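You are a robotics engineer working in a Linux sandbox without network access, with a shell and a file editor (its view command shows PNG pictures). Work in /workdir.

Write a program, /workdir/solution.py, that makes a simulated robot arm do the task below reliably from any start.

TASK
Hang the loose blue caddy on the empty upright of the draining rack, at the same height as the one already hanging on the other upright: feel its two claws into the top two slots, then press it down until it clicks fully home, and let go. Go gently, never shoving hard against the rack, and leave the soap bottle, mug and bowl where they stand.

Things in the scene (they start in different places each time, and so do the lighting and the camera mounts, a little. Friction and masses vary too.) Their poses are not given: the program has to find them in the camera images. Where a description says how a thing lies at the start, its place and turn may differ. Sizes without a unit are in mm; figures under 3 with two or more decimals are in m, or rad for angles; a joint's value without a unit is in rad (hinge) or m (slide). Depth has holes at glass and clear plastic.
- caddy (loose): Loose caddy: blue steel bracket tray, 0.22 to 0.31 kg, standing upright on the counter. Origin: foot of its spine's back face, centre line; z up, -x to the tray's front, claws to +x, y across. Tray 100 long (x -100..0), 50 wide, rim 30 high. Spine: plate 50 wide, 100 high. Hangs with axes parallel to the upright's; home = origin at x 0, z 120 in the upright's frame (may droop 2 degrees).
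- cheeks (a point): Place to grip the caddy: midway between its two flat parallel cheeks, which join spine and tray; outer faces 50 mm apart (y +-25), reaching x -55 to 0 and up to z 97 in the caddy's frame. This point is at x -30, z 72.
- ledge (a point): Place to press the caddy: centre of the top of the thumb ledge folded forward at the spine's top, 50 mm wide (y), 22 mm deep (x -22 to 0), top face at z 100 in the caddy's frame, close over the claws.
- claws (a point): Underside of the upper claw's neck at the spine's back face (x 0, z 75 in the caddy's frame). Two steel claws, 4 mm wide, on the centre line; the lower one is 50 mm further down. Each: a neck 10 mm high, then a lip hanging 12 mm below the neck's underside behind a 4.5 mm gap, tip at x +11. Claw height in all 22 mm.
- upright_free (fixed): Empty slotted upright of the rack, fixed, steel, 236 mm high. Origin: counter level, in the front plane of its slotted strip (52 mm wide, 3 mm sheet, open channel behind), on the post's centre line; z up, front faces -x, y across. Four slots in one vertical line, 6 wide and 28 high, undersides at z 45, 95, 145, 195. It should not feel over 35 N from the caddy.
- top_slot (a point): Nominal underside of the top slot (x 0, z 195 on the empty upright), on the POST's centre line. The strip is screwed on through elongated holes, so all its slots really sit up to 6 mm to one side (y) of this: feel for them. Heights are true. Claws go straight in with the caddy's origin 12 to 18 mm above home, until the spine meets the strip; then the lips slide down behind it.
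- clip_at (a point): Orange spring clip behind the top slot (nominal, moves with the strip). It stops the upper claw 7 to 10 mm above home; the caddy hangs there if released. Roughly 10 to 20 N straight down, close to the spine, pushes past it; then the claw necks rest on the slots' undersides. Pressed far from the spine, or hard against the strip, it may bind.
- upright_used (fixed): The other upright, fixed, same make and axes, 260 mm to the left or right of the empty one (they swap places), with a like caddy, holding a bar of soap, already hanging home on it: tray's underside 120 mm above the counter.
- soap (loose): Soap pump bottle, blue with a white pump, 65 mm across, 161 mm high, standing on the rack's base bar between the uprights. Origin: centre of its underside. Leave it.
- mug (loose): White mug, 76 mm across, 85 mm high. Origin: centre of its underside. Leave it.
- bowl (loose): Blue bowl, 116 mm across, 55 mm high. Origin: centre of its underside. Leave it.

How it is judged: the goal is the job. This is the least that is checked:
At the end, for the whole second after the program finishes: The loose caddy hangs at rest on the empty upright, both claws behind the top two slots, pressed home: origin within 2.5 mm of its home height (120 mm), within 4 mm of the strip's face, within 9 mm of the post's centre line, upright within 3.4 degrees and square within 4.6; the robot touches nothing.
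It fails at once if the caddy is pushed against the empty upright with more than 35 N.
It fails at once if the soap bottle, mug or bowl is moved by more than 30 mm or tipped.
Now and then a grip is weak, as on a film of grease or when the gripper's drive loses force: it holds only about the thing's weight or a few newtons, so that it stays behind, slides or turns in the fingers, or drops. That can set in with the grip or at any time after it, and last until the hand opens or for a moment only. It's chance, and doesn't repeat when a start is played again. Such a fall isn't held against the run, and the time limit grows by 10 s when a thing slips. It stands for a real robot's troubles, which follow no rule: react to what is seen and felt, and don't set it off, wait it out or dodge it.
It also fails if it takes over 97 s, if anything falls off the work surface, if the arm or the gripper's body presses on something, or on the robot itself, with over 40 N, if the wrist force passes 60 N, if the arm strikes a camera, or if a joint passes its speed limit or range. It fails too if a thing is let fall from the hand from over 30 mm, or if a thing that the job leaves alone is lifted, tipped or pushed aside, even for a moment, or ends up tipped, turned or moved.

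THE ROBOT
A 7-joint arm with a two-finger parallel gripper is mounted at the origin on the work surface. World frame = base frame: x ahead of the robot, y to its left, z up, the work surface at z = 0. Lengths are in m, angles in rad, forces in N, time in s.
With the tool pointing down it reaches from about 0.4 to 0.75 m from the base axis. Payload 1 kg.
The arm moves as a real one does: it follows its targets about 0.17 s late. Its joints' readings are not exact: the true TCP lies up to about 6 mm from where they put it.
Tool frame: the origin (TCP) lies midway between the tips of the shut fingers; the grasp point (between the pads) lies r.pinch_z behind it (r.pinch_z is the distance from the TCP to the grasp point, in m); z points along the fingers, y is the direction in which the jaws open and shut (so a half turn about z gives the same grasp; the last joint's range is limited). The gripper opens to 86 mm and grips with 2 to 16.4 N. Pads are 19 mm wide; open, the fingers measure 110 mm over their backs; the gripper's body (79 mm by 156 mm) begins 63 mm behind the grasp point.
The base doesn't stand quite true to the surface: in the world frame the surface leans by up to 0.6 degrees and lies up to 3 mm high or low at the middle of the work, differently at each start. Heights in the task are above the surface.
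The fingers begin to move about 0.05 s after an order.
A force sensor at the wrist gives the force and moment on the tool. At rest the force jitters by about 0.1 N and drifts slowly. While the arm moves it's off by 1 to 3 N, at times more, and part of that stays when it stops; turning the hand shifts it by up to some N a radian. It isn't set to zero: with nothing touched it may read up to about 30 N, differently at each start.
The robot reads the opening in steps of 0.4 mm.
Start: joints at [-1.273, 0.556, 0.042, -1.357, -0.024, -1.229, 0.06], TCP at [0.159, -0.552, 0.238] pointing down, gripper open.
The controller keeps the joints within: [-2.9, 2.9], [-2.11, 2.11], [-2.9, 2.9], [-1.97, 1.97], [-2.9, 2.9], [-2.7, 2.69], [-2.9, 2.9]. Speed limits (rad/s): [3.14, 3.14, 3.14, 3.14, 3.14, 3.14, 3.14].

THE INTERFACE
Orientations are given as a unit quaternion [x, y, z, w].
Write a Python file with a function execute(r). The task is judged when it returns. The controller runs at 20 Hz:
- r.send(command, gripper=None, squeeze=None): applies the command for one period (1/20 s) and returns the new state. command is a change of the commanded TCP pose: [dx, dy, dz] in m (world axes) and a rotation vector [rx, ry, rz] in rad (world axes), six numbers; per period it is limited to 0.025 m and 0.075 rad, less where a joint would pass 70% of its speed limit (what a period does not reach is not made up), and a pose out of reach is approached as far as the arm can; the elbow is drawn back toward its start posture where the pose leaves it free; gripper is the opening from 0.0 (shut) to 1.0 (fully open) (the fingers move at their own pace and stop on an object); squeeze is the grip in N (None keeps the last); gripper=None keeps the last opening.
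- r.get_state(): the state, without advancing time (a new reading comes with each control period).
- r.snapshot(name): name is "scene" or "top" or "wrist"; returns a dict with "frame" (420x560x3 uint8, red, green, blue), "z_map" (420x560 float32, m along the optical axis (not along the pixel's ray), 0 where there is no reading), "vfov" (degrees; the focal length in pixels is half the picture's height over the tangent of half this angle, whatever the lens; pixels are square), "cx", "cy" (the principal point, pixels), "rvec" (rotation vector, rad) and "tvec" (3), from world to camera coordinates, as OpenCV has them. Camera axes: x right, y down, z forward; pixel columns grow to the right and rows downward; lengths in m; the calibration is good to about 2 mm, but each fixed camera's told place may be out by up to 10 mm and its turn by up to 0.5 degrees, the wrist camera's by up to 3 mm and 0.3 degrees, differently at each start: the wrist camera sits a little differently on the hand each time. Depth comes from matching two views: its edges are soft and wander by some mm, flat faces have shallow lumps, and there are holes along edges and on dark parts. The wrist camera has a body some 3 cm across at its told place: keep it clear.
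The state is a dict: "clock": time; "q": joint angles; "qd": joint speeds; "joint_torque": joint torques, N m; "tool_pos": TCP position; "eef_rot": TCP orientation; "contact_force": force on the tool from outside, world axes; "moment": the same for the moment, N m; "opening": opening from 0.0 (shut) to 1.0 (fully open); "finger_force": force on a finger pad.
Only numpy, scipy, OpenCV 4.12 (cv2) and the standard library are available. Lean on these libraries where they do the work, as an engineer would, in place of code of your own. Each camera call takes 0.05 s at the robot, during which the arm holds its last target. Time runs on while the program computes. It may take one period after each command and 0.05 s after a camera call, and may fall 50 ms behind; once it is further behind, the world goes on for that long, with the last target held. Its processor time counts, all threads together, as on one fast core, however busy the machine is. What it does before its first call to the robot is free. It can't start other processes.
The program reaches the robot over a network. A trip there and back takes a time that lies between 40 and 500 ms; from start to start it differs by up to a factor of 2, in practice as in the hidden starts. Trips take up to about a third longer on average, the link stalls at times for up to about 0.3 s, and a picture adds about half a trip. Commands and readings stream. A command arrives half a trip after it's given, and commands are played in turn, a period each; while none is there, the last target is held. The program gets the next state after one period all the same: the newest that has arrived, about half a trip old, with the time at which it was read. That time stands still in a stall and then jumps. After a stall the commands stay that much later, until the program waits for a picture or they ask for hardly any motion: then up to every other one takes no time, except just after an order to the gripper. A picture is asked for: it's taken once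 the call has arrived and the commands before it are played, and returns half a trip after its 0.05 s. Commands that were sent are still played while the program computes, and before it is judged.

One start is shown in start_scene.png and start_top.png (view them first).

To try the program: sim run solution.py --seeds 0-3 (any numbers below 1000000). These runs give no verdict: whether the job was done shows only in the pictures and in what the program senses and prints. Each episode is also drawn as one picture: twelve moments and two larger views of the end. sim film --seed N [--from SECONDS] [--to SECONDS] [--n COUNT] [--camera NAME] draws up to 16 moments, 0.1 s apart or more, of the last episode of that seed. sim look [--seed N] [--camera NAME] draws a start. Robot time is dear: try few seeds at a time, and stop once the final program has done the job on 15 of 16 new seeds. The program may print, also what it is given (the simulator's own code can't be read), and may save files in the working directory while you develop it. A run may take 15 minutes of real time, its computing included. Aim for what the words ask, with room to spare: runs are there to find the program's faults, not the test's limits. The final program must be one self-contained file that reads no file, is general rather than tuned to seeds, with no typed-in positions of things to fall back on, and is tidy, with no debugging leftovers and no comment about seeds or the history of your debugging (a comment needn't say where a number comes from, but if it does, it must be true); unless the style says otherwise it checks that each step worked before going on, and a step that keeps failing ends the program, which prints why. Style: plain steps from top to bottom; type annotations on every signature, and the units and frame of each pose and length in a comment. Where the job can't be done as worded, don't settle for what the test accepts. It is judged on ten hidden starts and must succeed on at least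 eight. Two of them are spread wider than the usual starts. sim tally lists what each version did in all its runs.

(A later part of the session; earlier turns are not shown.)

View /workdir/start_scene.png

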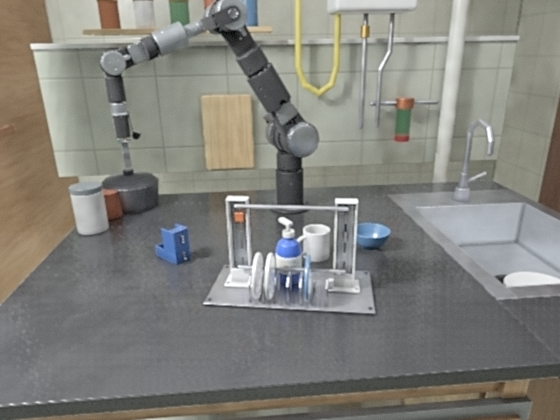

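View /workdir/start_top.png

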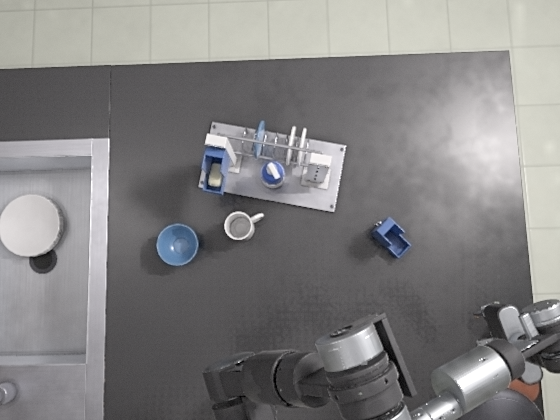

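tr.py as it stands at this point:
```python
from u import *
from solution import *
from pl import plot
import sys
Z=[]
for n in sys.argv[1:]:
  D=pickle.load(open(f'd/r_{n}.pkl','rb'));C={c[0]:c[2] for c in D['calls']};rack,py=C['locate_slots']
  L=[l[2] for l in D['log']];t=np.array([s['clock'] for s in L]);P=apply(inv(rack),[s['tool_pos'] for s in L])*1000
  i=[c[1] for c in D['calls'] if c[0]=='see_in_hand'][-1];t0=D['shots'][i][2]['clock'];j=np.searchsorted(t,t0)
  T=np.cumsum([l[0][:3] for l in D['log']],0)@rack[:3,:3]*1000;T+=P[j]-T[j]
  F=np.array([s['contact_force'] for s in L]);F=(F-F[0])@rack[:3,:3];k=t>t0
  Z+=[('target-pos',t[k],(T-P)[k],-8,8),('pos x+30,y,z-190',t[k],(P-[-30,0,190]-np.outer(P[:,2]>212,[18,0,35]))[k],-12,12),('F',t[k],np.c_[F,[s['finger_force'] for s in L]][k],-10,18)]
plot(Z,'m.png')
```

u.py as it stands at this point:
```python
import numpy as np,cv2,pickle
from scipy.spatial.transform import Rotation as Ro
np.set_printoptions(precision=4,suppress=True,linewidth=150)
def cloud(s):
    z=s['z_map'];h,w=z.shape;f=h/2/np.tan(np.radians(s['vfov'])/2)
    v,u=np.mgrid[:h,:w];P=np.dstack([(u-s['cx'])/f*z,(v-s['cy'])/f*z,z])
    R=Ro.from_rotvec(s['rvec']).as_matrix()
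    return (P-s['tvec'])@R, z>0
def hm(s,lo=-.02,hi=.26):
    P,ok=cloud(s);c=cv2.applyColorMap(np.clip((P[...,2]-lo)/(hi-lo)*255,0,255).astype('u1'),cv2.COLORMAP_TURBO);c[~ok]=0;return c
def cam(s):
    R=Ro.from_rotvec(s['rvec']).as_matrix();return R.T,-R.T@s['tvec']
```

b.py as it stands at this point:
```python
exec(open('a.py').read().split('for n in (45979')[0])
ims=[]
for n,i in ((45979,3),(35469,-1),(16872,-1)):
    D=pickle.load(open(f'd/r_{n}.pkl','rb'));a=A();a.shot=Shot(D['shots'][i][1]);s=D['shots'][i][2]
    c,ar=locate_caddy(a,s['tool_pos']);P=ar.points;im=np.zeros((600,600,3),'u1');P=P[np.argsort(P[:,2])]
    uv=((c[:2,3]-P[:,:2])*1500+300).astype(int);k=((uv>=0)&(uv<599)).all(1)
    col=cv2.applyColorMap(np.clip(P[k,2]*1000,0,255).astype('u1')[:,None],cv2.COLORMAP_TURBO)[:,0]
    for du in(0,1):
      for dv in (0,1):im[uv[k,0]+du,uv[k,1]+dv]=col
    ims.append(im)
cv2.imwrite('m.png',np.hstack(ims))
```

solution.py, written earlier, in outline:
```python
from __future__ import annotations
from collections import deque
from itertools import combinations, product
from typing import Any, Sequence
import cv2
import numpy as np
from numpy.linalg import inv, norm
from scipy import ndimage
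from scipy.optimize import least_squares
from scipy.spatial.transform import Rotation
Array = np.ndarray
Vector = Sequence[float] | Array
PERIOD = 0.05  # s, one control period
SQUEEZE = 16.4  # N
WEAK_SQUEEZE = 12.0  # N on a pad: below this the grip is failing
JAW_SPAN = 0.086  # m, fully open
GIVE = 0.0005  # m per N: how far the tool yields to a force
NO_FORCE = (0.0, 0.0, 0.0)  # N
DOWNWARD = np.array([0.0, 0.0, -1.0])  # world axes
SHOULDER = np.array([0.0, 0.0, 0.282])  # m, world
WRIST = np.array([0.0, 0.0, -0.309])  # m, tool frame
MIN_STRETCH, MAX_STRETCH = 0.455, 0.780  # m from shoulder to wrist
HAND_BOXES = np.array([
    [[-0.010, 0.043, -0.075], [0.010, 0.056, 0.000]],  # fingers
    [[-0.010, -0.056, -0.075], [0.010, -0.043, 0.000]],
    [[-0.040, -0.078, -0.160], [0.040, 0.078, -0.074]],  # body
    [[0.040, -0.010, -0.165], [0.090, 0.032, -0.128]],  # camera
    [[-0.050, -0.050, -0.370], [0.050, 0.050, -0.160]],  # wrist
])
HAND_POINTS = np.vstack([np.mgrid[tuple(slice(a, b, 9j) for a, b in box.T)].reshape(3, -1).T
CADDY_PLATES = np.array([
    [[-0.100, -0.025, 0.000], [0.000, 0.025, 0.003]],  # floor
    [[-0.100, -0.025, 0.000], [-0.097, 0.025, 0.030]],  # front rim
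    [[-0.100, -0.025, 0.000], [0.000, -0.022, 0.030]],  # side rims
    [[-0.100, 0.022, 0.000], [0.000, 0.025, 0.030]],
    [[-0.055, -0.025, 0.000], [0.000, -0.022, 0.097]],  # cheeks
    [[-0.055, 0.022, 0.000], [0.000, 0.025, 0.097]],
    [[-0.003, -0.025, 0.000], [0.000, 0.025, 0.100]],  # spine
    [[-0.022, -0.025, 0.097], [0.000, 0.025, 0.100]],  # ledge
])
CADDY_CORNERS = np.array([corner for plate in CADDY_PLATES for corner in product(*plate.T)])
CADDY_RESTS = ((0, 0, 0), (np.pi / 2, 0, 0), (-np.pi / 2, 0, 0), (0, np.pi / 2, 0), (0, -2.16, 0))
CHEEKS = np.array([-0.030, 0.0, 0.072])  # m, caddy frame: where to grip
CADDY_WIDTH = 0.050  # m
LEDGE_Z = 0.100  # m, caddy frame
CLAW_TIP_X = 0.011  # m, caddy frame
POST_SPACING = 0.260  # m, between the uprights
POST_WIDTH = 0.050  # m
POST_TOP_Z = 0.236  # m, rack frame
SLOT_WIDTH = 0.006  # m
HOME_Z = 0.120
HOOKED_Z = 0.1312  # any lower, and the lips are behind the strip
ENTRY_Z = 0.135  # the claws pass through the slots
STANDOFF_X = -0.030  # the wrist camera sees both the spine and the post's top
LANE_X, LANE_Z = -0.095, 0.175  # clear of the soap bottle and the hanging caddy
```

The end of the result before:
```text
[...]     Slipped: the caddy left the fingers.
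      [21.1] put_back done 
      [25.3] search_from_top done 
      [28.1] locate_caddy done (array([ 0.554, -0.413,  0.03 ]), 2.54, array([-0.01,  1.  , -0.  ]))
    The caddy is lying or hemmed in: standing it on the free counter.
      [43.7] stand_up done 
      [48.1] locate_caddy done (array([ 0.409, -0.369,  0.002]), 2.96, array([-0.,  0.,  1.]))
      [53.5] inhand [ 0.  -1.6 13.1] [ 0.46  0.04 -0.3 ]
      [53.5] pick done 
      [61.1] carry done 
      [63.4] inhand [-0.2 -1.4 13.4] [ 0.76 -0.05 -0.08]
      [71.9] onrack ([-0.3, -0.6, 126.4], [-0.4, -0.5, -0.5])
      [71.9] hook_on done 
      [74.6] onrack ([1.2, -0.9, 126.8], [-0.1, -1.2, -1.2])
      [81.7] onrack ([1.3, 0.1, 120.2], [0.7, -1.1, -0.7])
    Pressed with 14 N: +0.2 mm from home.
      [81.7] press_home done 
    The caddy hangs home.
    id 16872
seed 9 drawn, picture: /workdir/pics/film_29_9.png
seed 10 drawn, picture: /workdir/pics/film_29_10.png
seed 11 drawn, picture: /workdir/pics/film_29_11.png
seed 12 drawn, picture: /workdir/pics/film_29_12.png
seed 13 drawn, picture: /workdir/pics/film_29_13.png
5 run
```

```bash
cd /workdir; sim film --seed 10 --from 27 --to 44 --n 16 --camera scene; sim film --seed 11 --from 34 --to 53 --n 16 --camera scene;  python3 tr.py 98958 16872
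```

View /workdir/m.png

View /workdir/pics/film_29_9.png

```text
picture: /workdir/pics/part_0_10.png
picture: /workdir/pics/part_1_11.png
```

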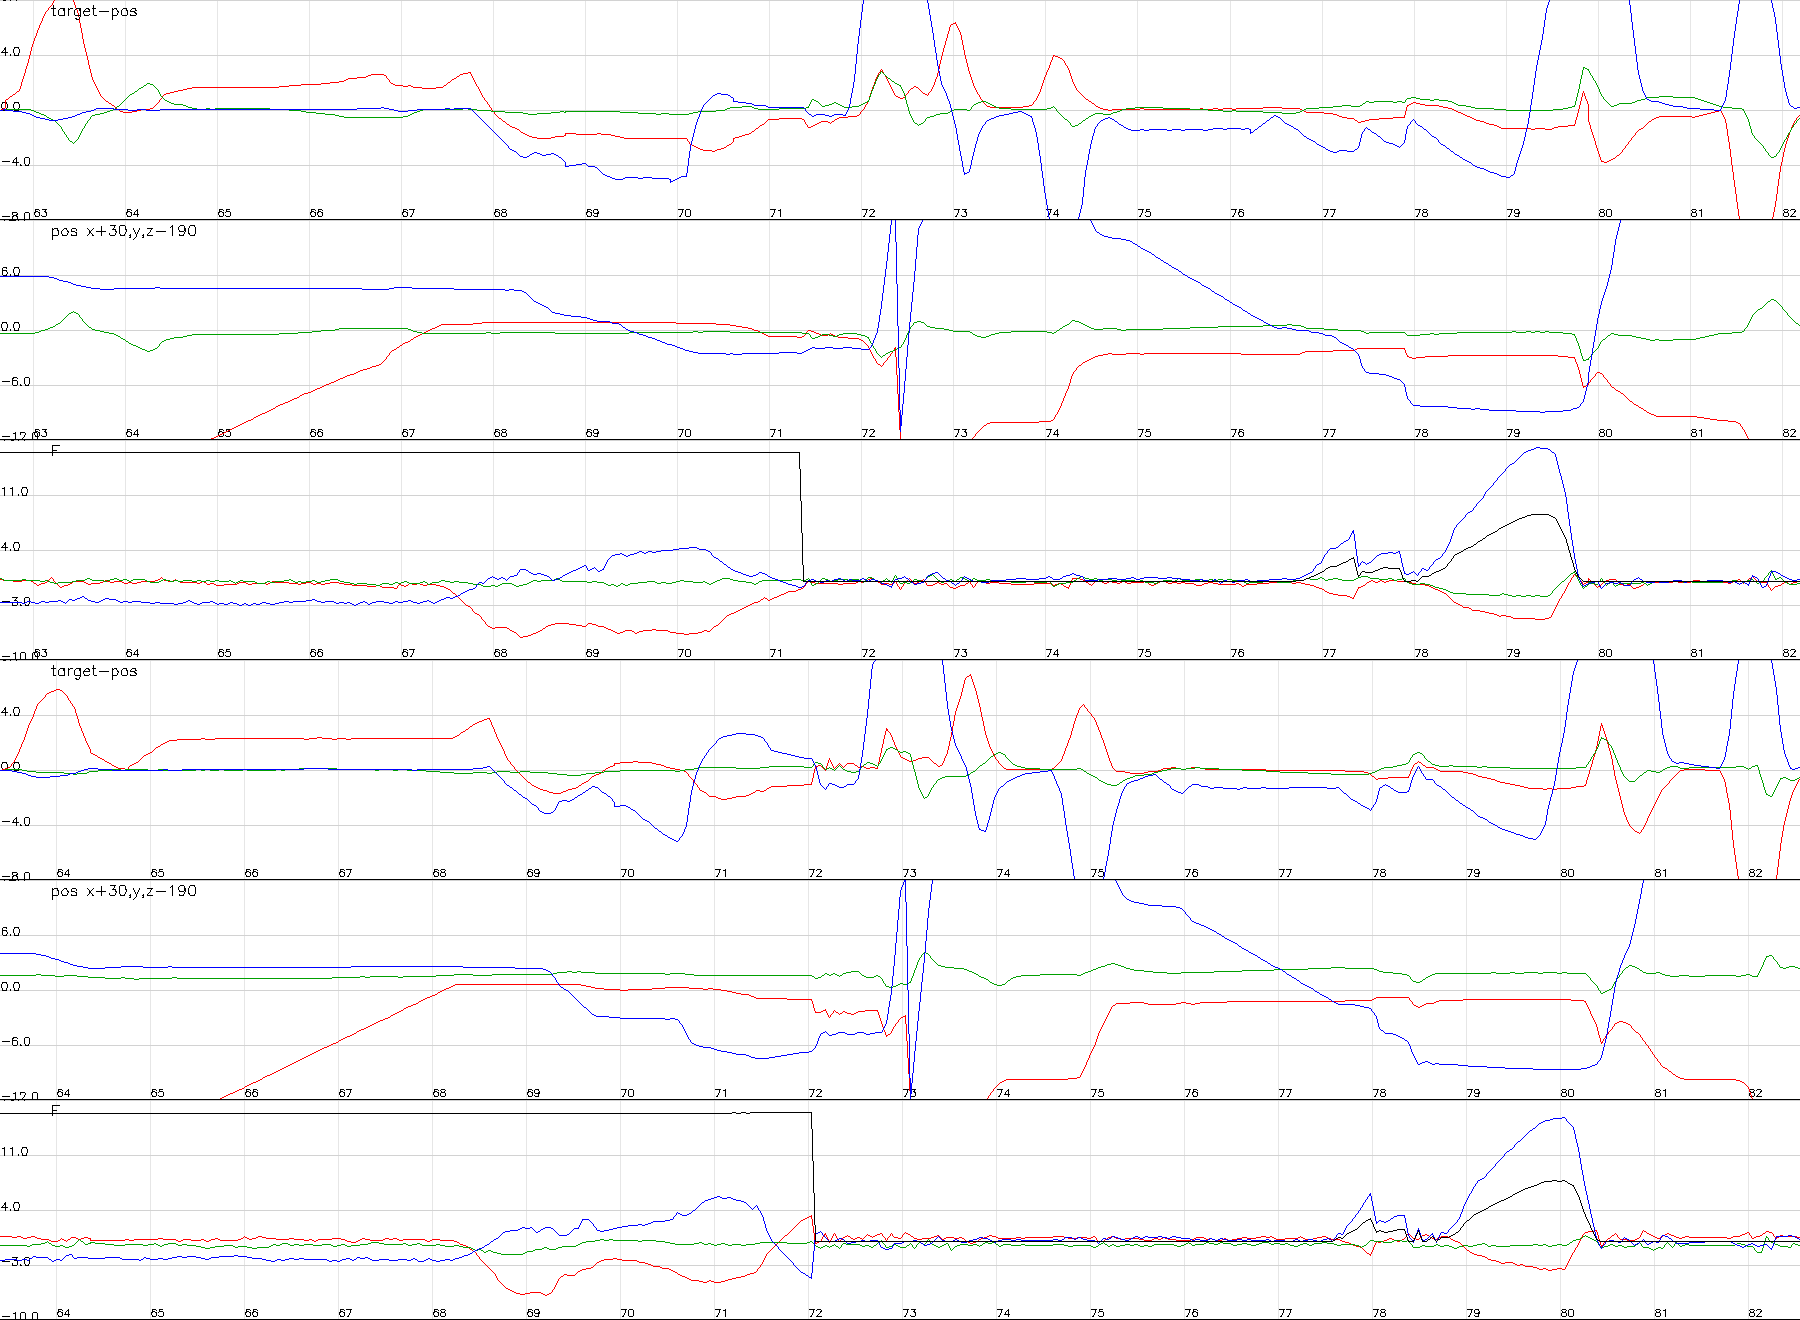

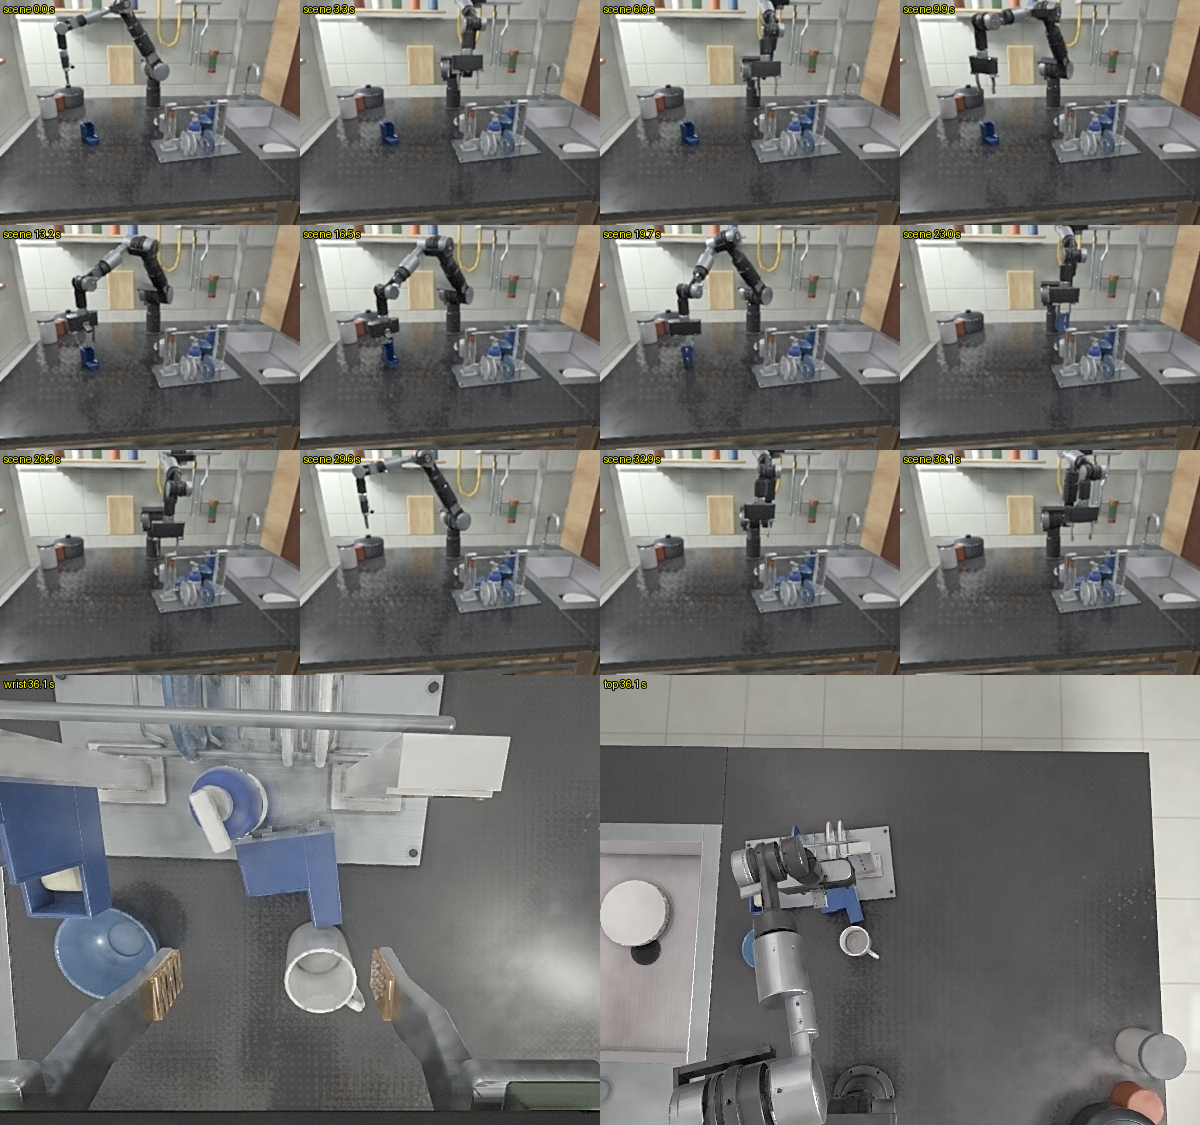

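View /workdir/pics/part_0_10.png

View /workdir/pics/part_1_11.png

```bash
cd /workdir; cat > b.py <<'E'
from u import *
from solution import *
import glob
ims=[]
for f in sorted(glob.glob('d/r_*.pkl')):
    D=pickle.load(open(f,'rb'));C={c[0]:c[2] for c in D['calls']};rack,py=C['locate_slots']
    S=Shot(D['shots'][2][1]);fs=[c[2] for c in D['calls'] if c[0]=='find_strip']
    top=Shot(D['shots'][0][1]);rough,uy=survey_rack(top)
    out=[f,'slot-strip %.1f'%(1000*apply(inv(fs[-1]),rack[:3,3])[1]),'yaw d %.2f'%np.degrees(yaw_of(rough)-yaw_of(fs[-1])),'rough',np.round(apply(inv(rack),rough[:3,3])[:2]*1000)]
    for c in D['calls']:
        if c[0]=='see_on_rack' and c[2] is not None:
            S=Shot(D['shots'][c[1]][1]);P=S.cloud(rack);zt=post_top_z(S,rack)
            led=inside(P,(-.018,-.02,.21),(-.006,.02,.234));fl=inside(P,(-.09,-.017,.11),(-.04,.017,.14))
            out+=['| %.1f/%.1f'%(c[2][2,3]*1000,(np.median(led[:,2])-zt+.136)*1000),'fl %.1f'%((np.median(fl[:,2])-np.median(led[:,2]))*1000)]
    print(*out)
    if 'press_home' in C:ims.append(D['shots'][-1][1]['frame'][...,::-1])
cv2.imwrite('m.png',np.vstack([np.hstack(ims[i:i+3]) for i in range(0,9,3)]))
E
python3 b.py
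```

View /workdir/m.png

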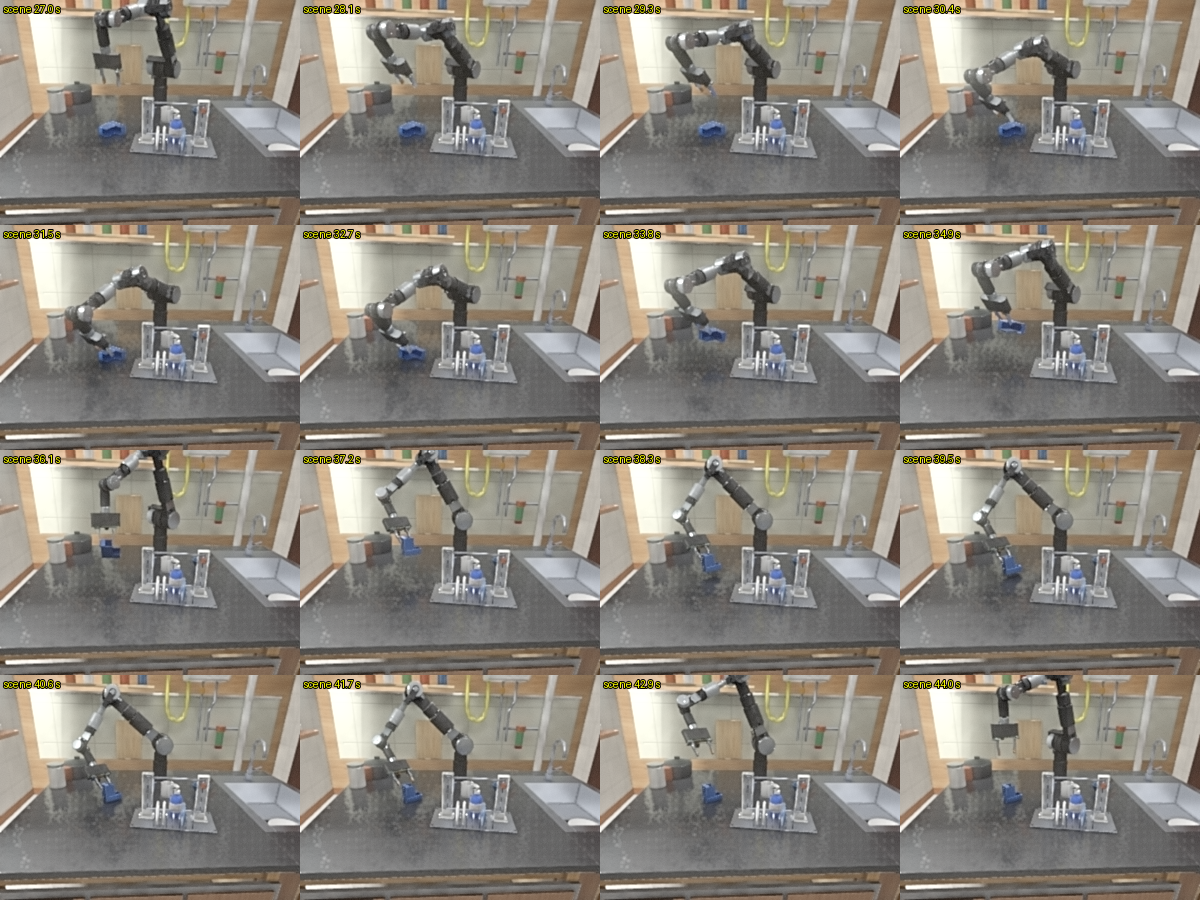

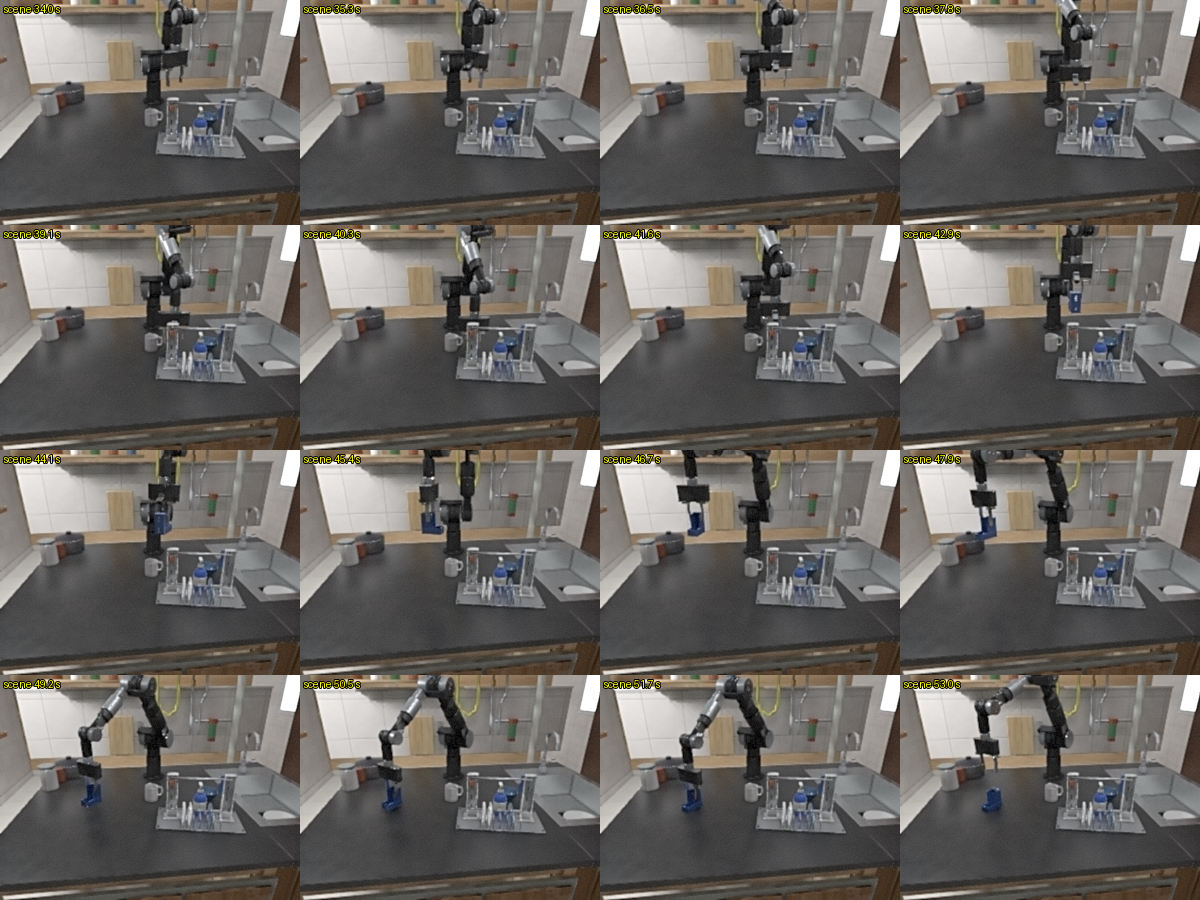

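```text
d/r_10495.pkl slot-strip 0.0 yaw d 0.97 rough [ -9. -13.] | 122.9/122.9 fl -97.0 | 123.2/123.3 fl -97.9 | 119.4/119.6 fl -97.9
d/r_16872.pkl slot-strip 0.0 yaw d -0.19 rough [ 7. 10.] | 126.4/126.3 fl -97.7 | 126.8/126.1 fl -98.1 | 120.2/119.6 fl -97.8
d/r_27077.pkl slot-strip -0.1 yaw d -0.31 rough [-13.   5.] | 126.2/126.3 fl -98.5 | 126.1/126.2 fl -98.4 | 120.2/119.6 fl -98.0
d/r_35469.pkl slot-strip 0.1 yaw d 0.01 rough [5. 7.]
d/r_38477.pkl slot-strip -0.2 yaw d 0.13 rough [ 2. -5.] | 127.8/127.5 fl -95.0 | 127.7/127.5 fl -98.4 | 120.3/119.6 fl -98.1
d/r_44123.pkl slot-strip 0.4 yaw d 1.24 rough [-3. -3.] | 121.9/122.0 fl -97.0 | 120.2/119.6 fl -97.9
d/r_45979.pkl slot-strip -0.3 yaw d 0.97 rough [-4.  1.]
d/r_59884.pkl slot-strip 0.4 yaw d -0.69 rough [-9. -1.] | 124.2/124.1 fl -98.3 | 123.9/124.0 fl -98.4 | 119.4/119.5 fl -98.4
d/r_6386.pkl slot-strip -0.5 yaw d -0.52 rough [2. 0.] | 125.9/126.0 fl -98.1 | 125.9/126.0 fl -98.2 | 119.3/119.5 fl -98.2
d/r_69643.pkl slot-strip 0.1 yaw d 1.10 rough [-11.  -4.] | 127.3/127.3 fl -96.8 | 126.8/126.9 fl -98.7 | 120.2/119.6 fl -98.1
d/r_72821.pkl slot-strip 0.3 yaw d 0.58 rough [-15.  -5.] | 122.3/122.2 fl -97.1 | 120.2/119.6 fl -98.6
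d/r_83103.pkl slot-strip 0.1 yaw d 0.44 rough [-3. -4.] | 121.8/121.8 fl -97.6 | 120.2/119.6 fl -98.5
d/r_91492.pkl slot-strip 0.3 yaw d 0.69 rough [-8.  6.] | 125.9/125.9 fl -98.9 | 126.0/126.1 fl -98.7 | 119.3/119.5 fl -98.4
d/r_98958.pkl slot-strip -0.6 yaw d 0.02 rough [-6.  5.] | 128.1/128.1 fl -97.1 | 127.5/127.6 fl -98.5 | 120.5/119.5 fl -98.2
```

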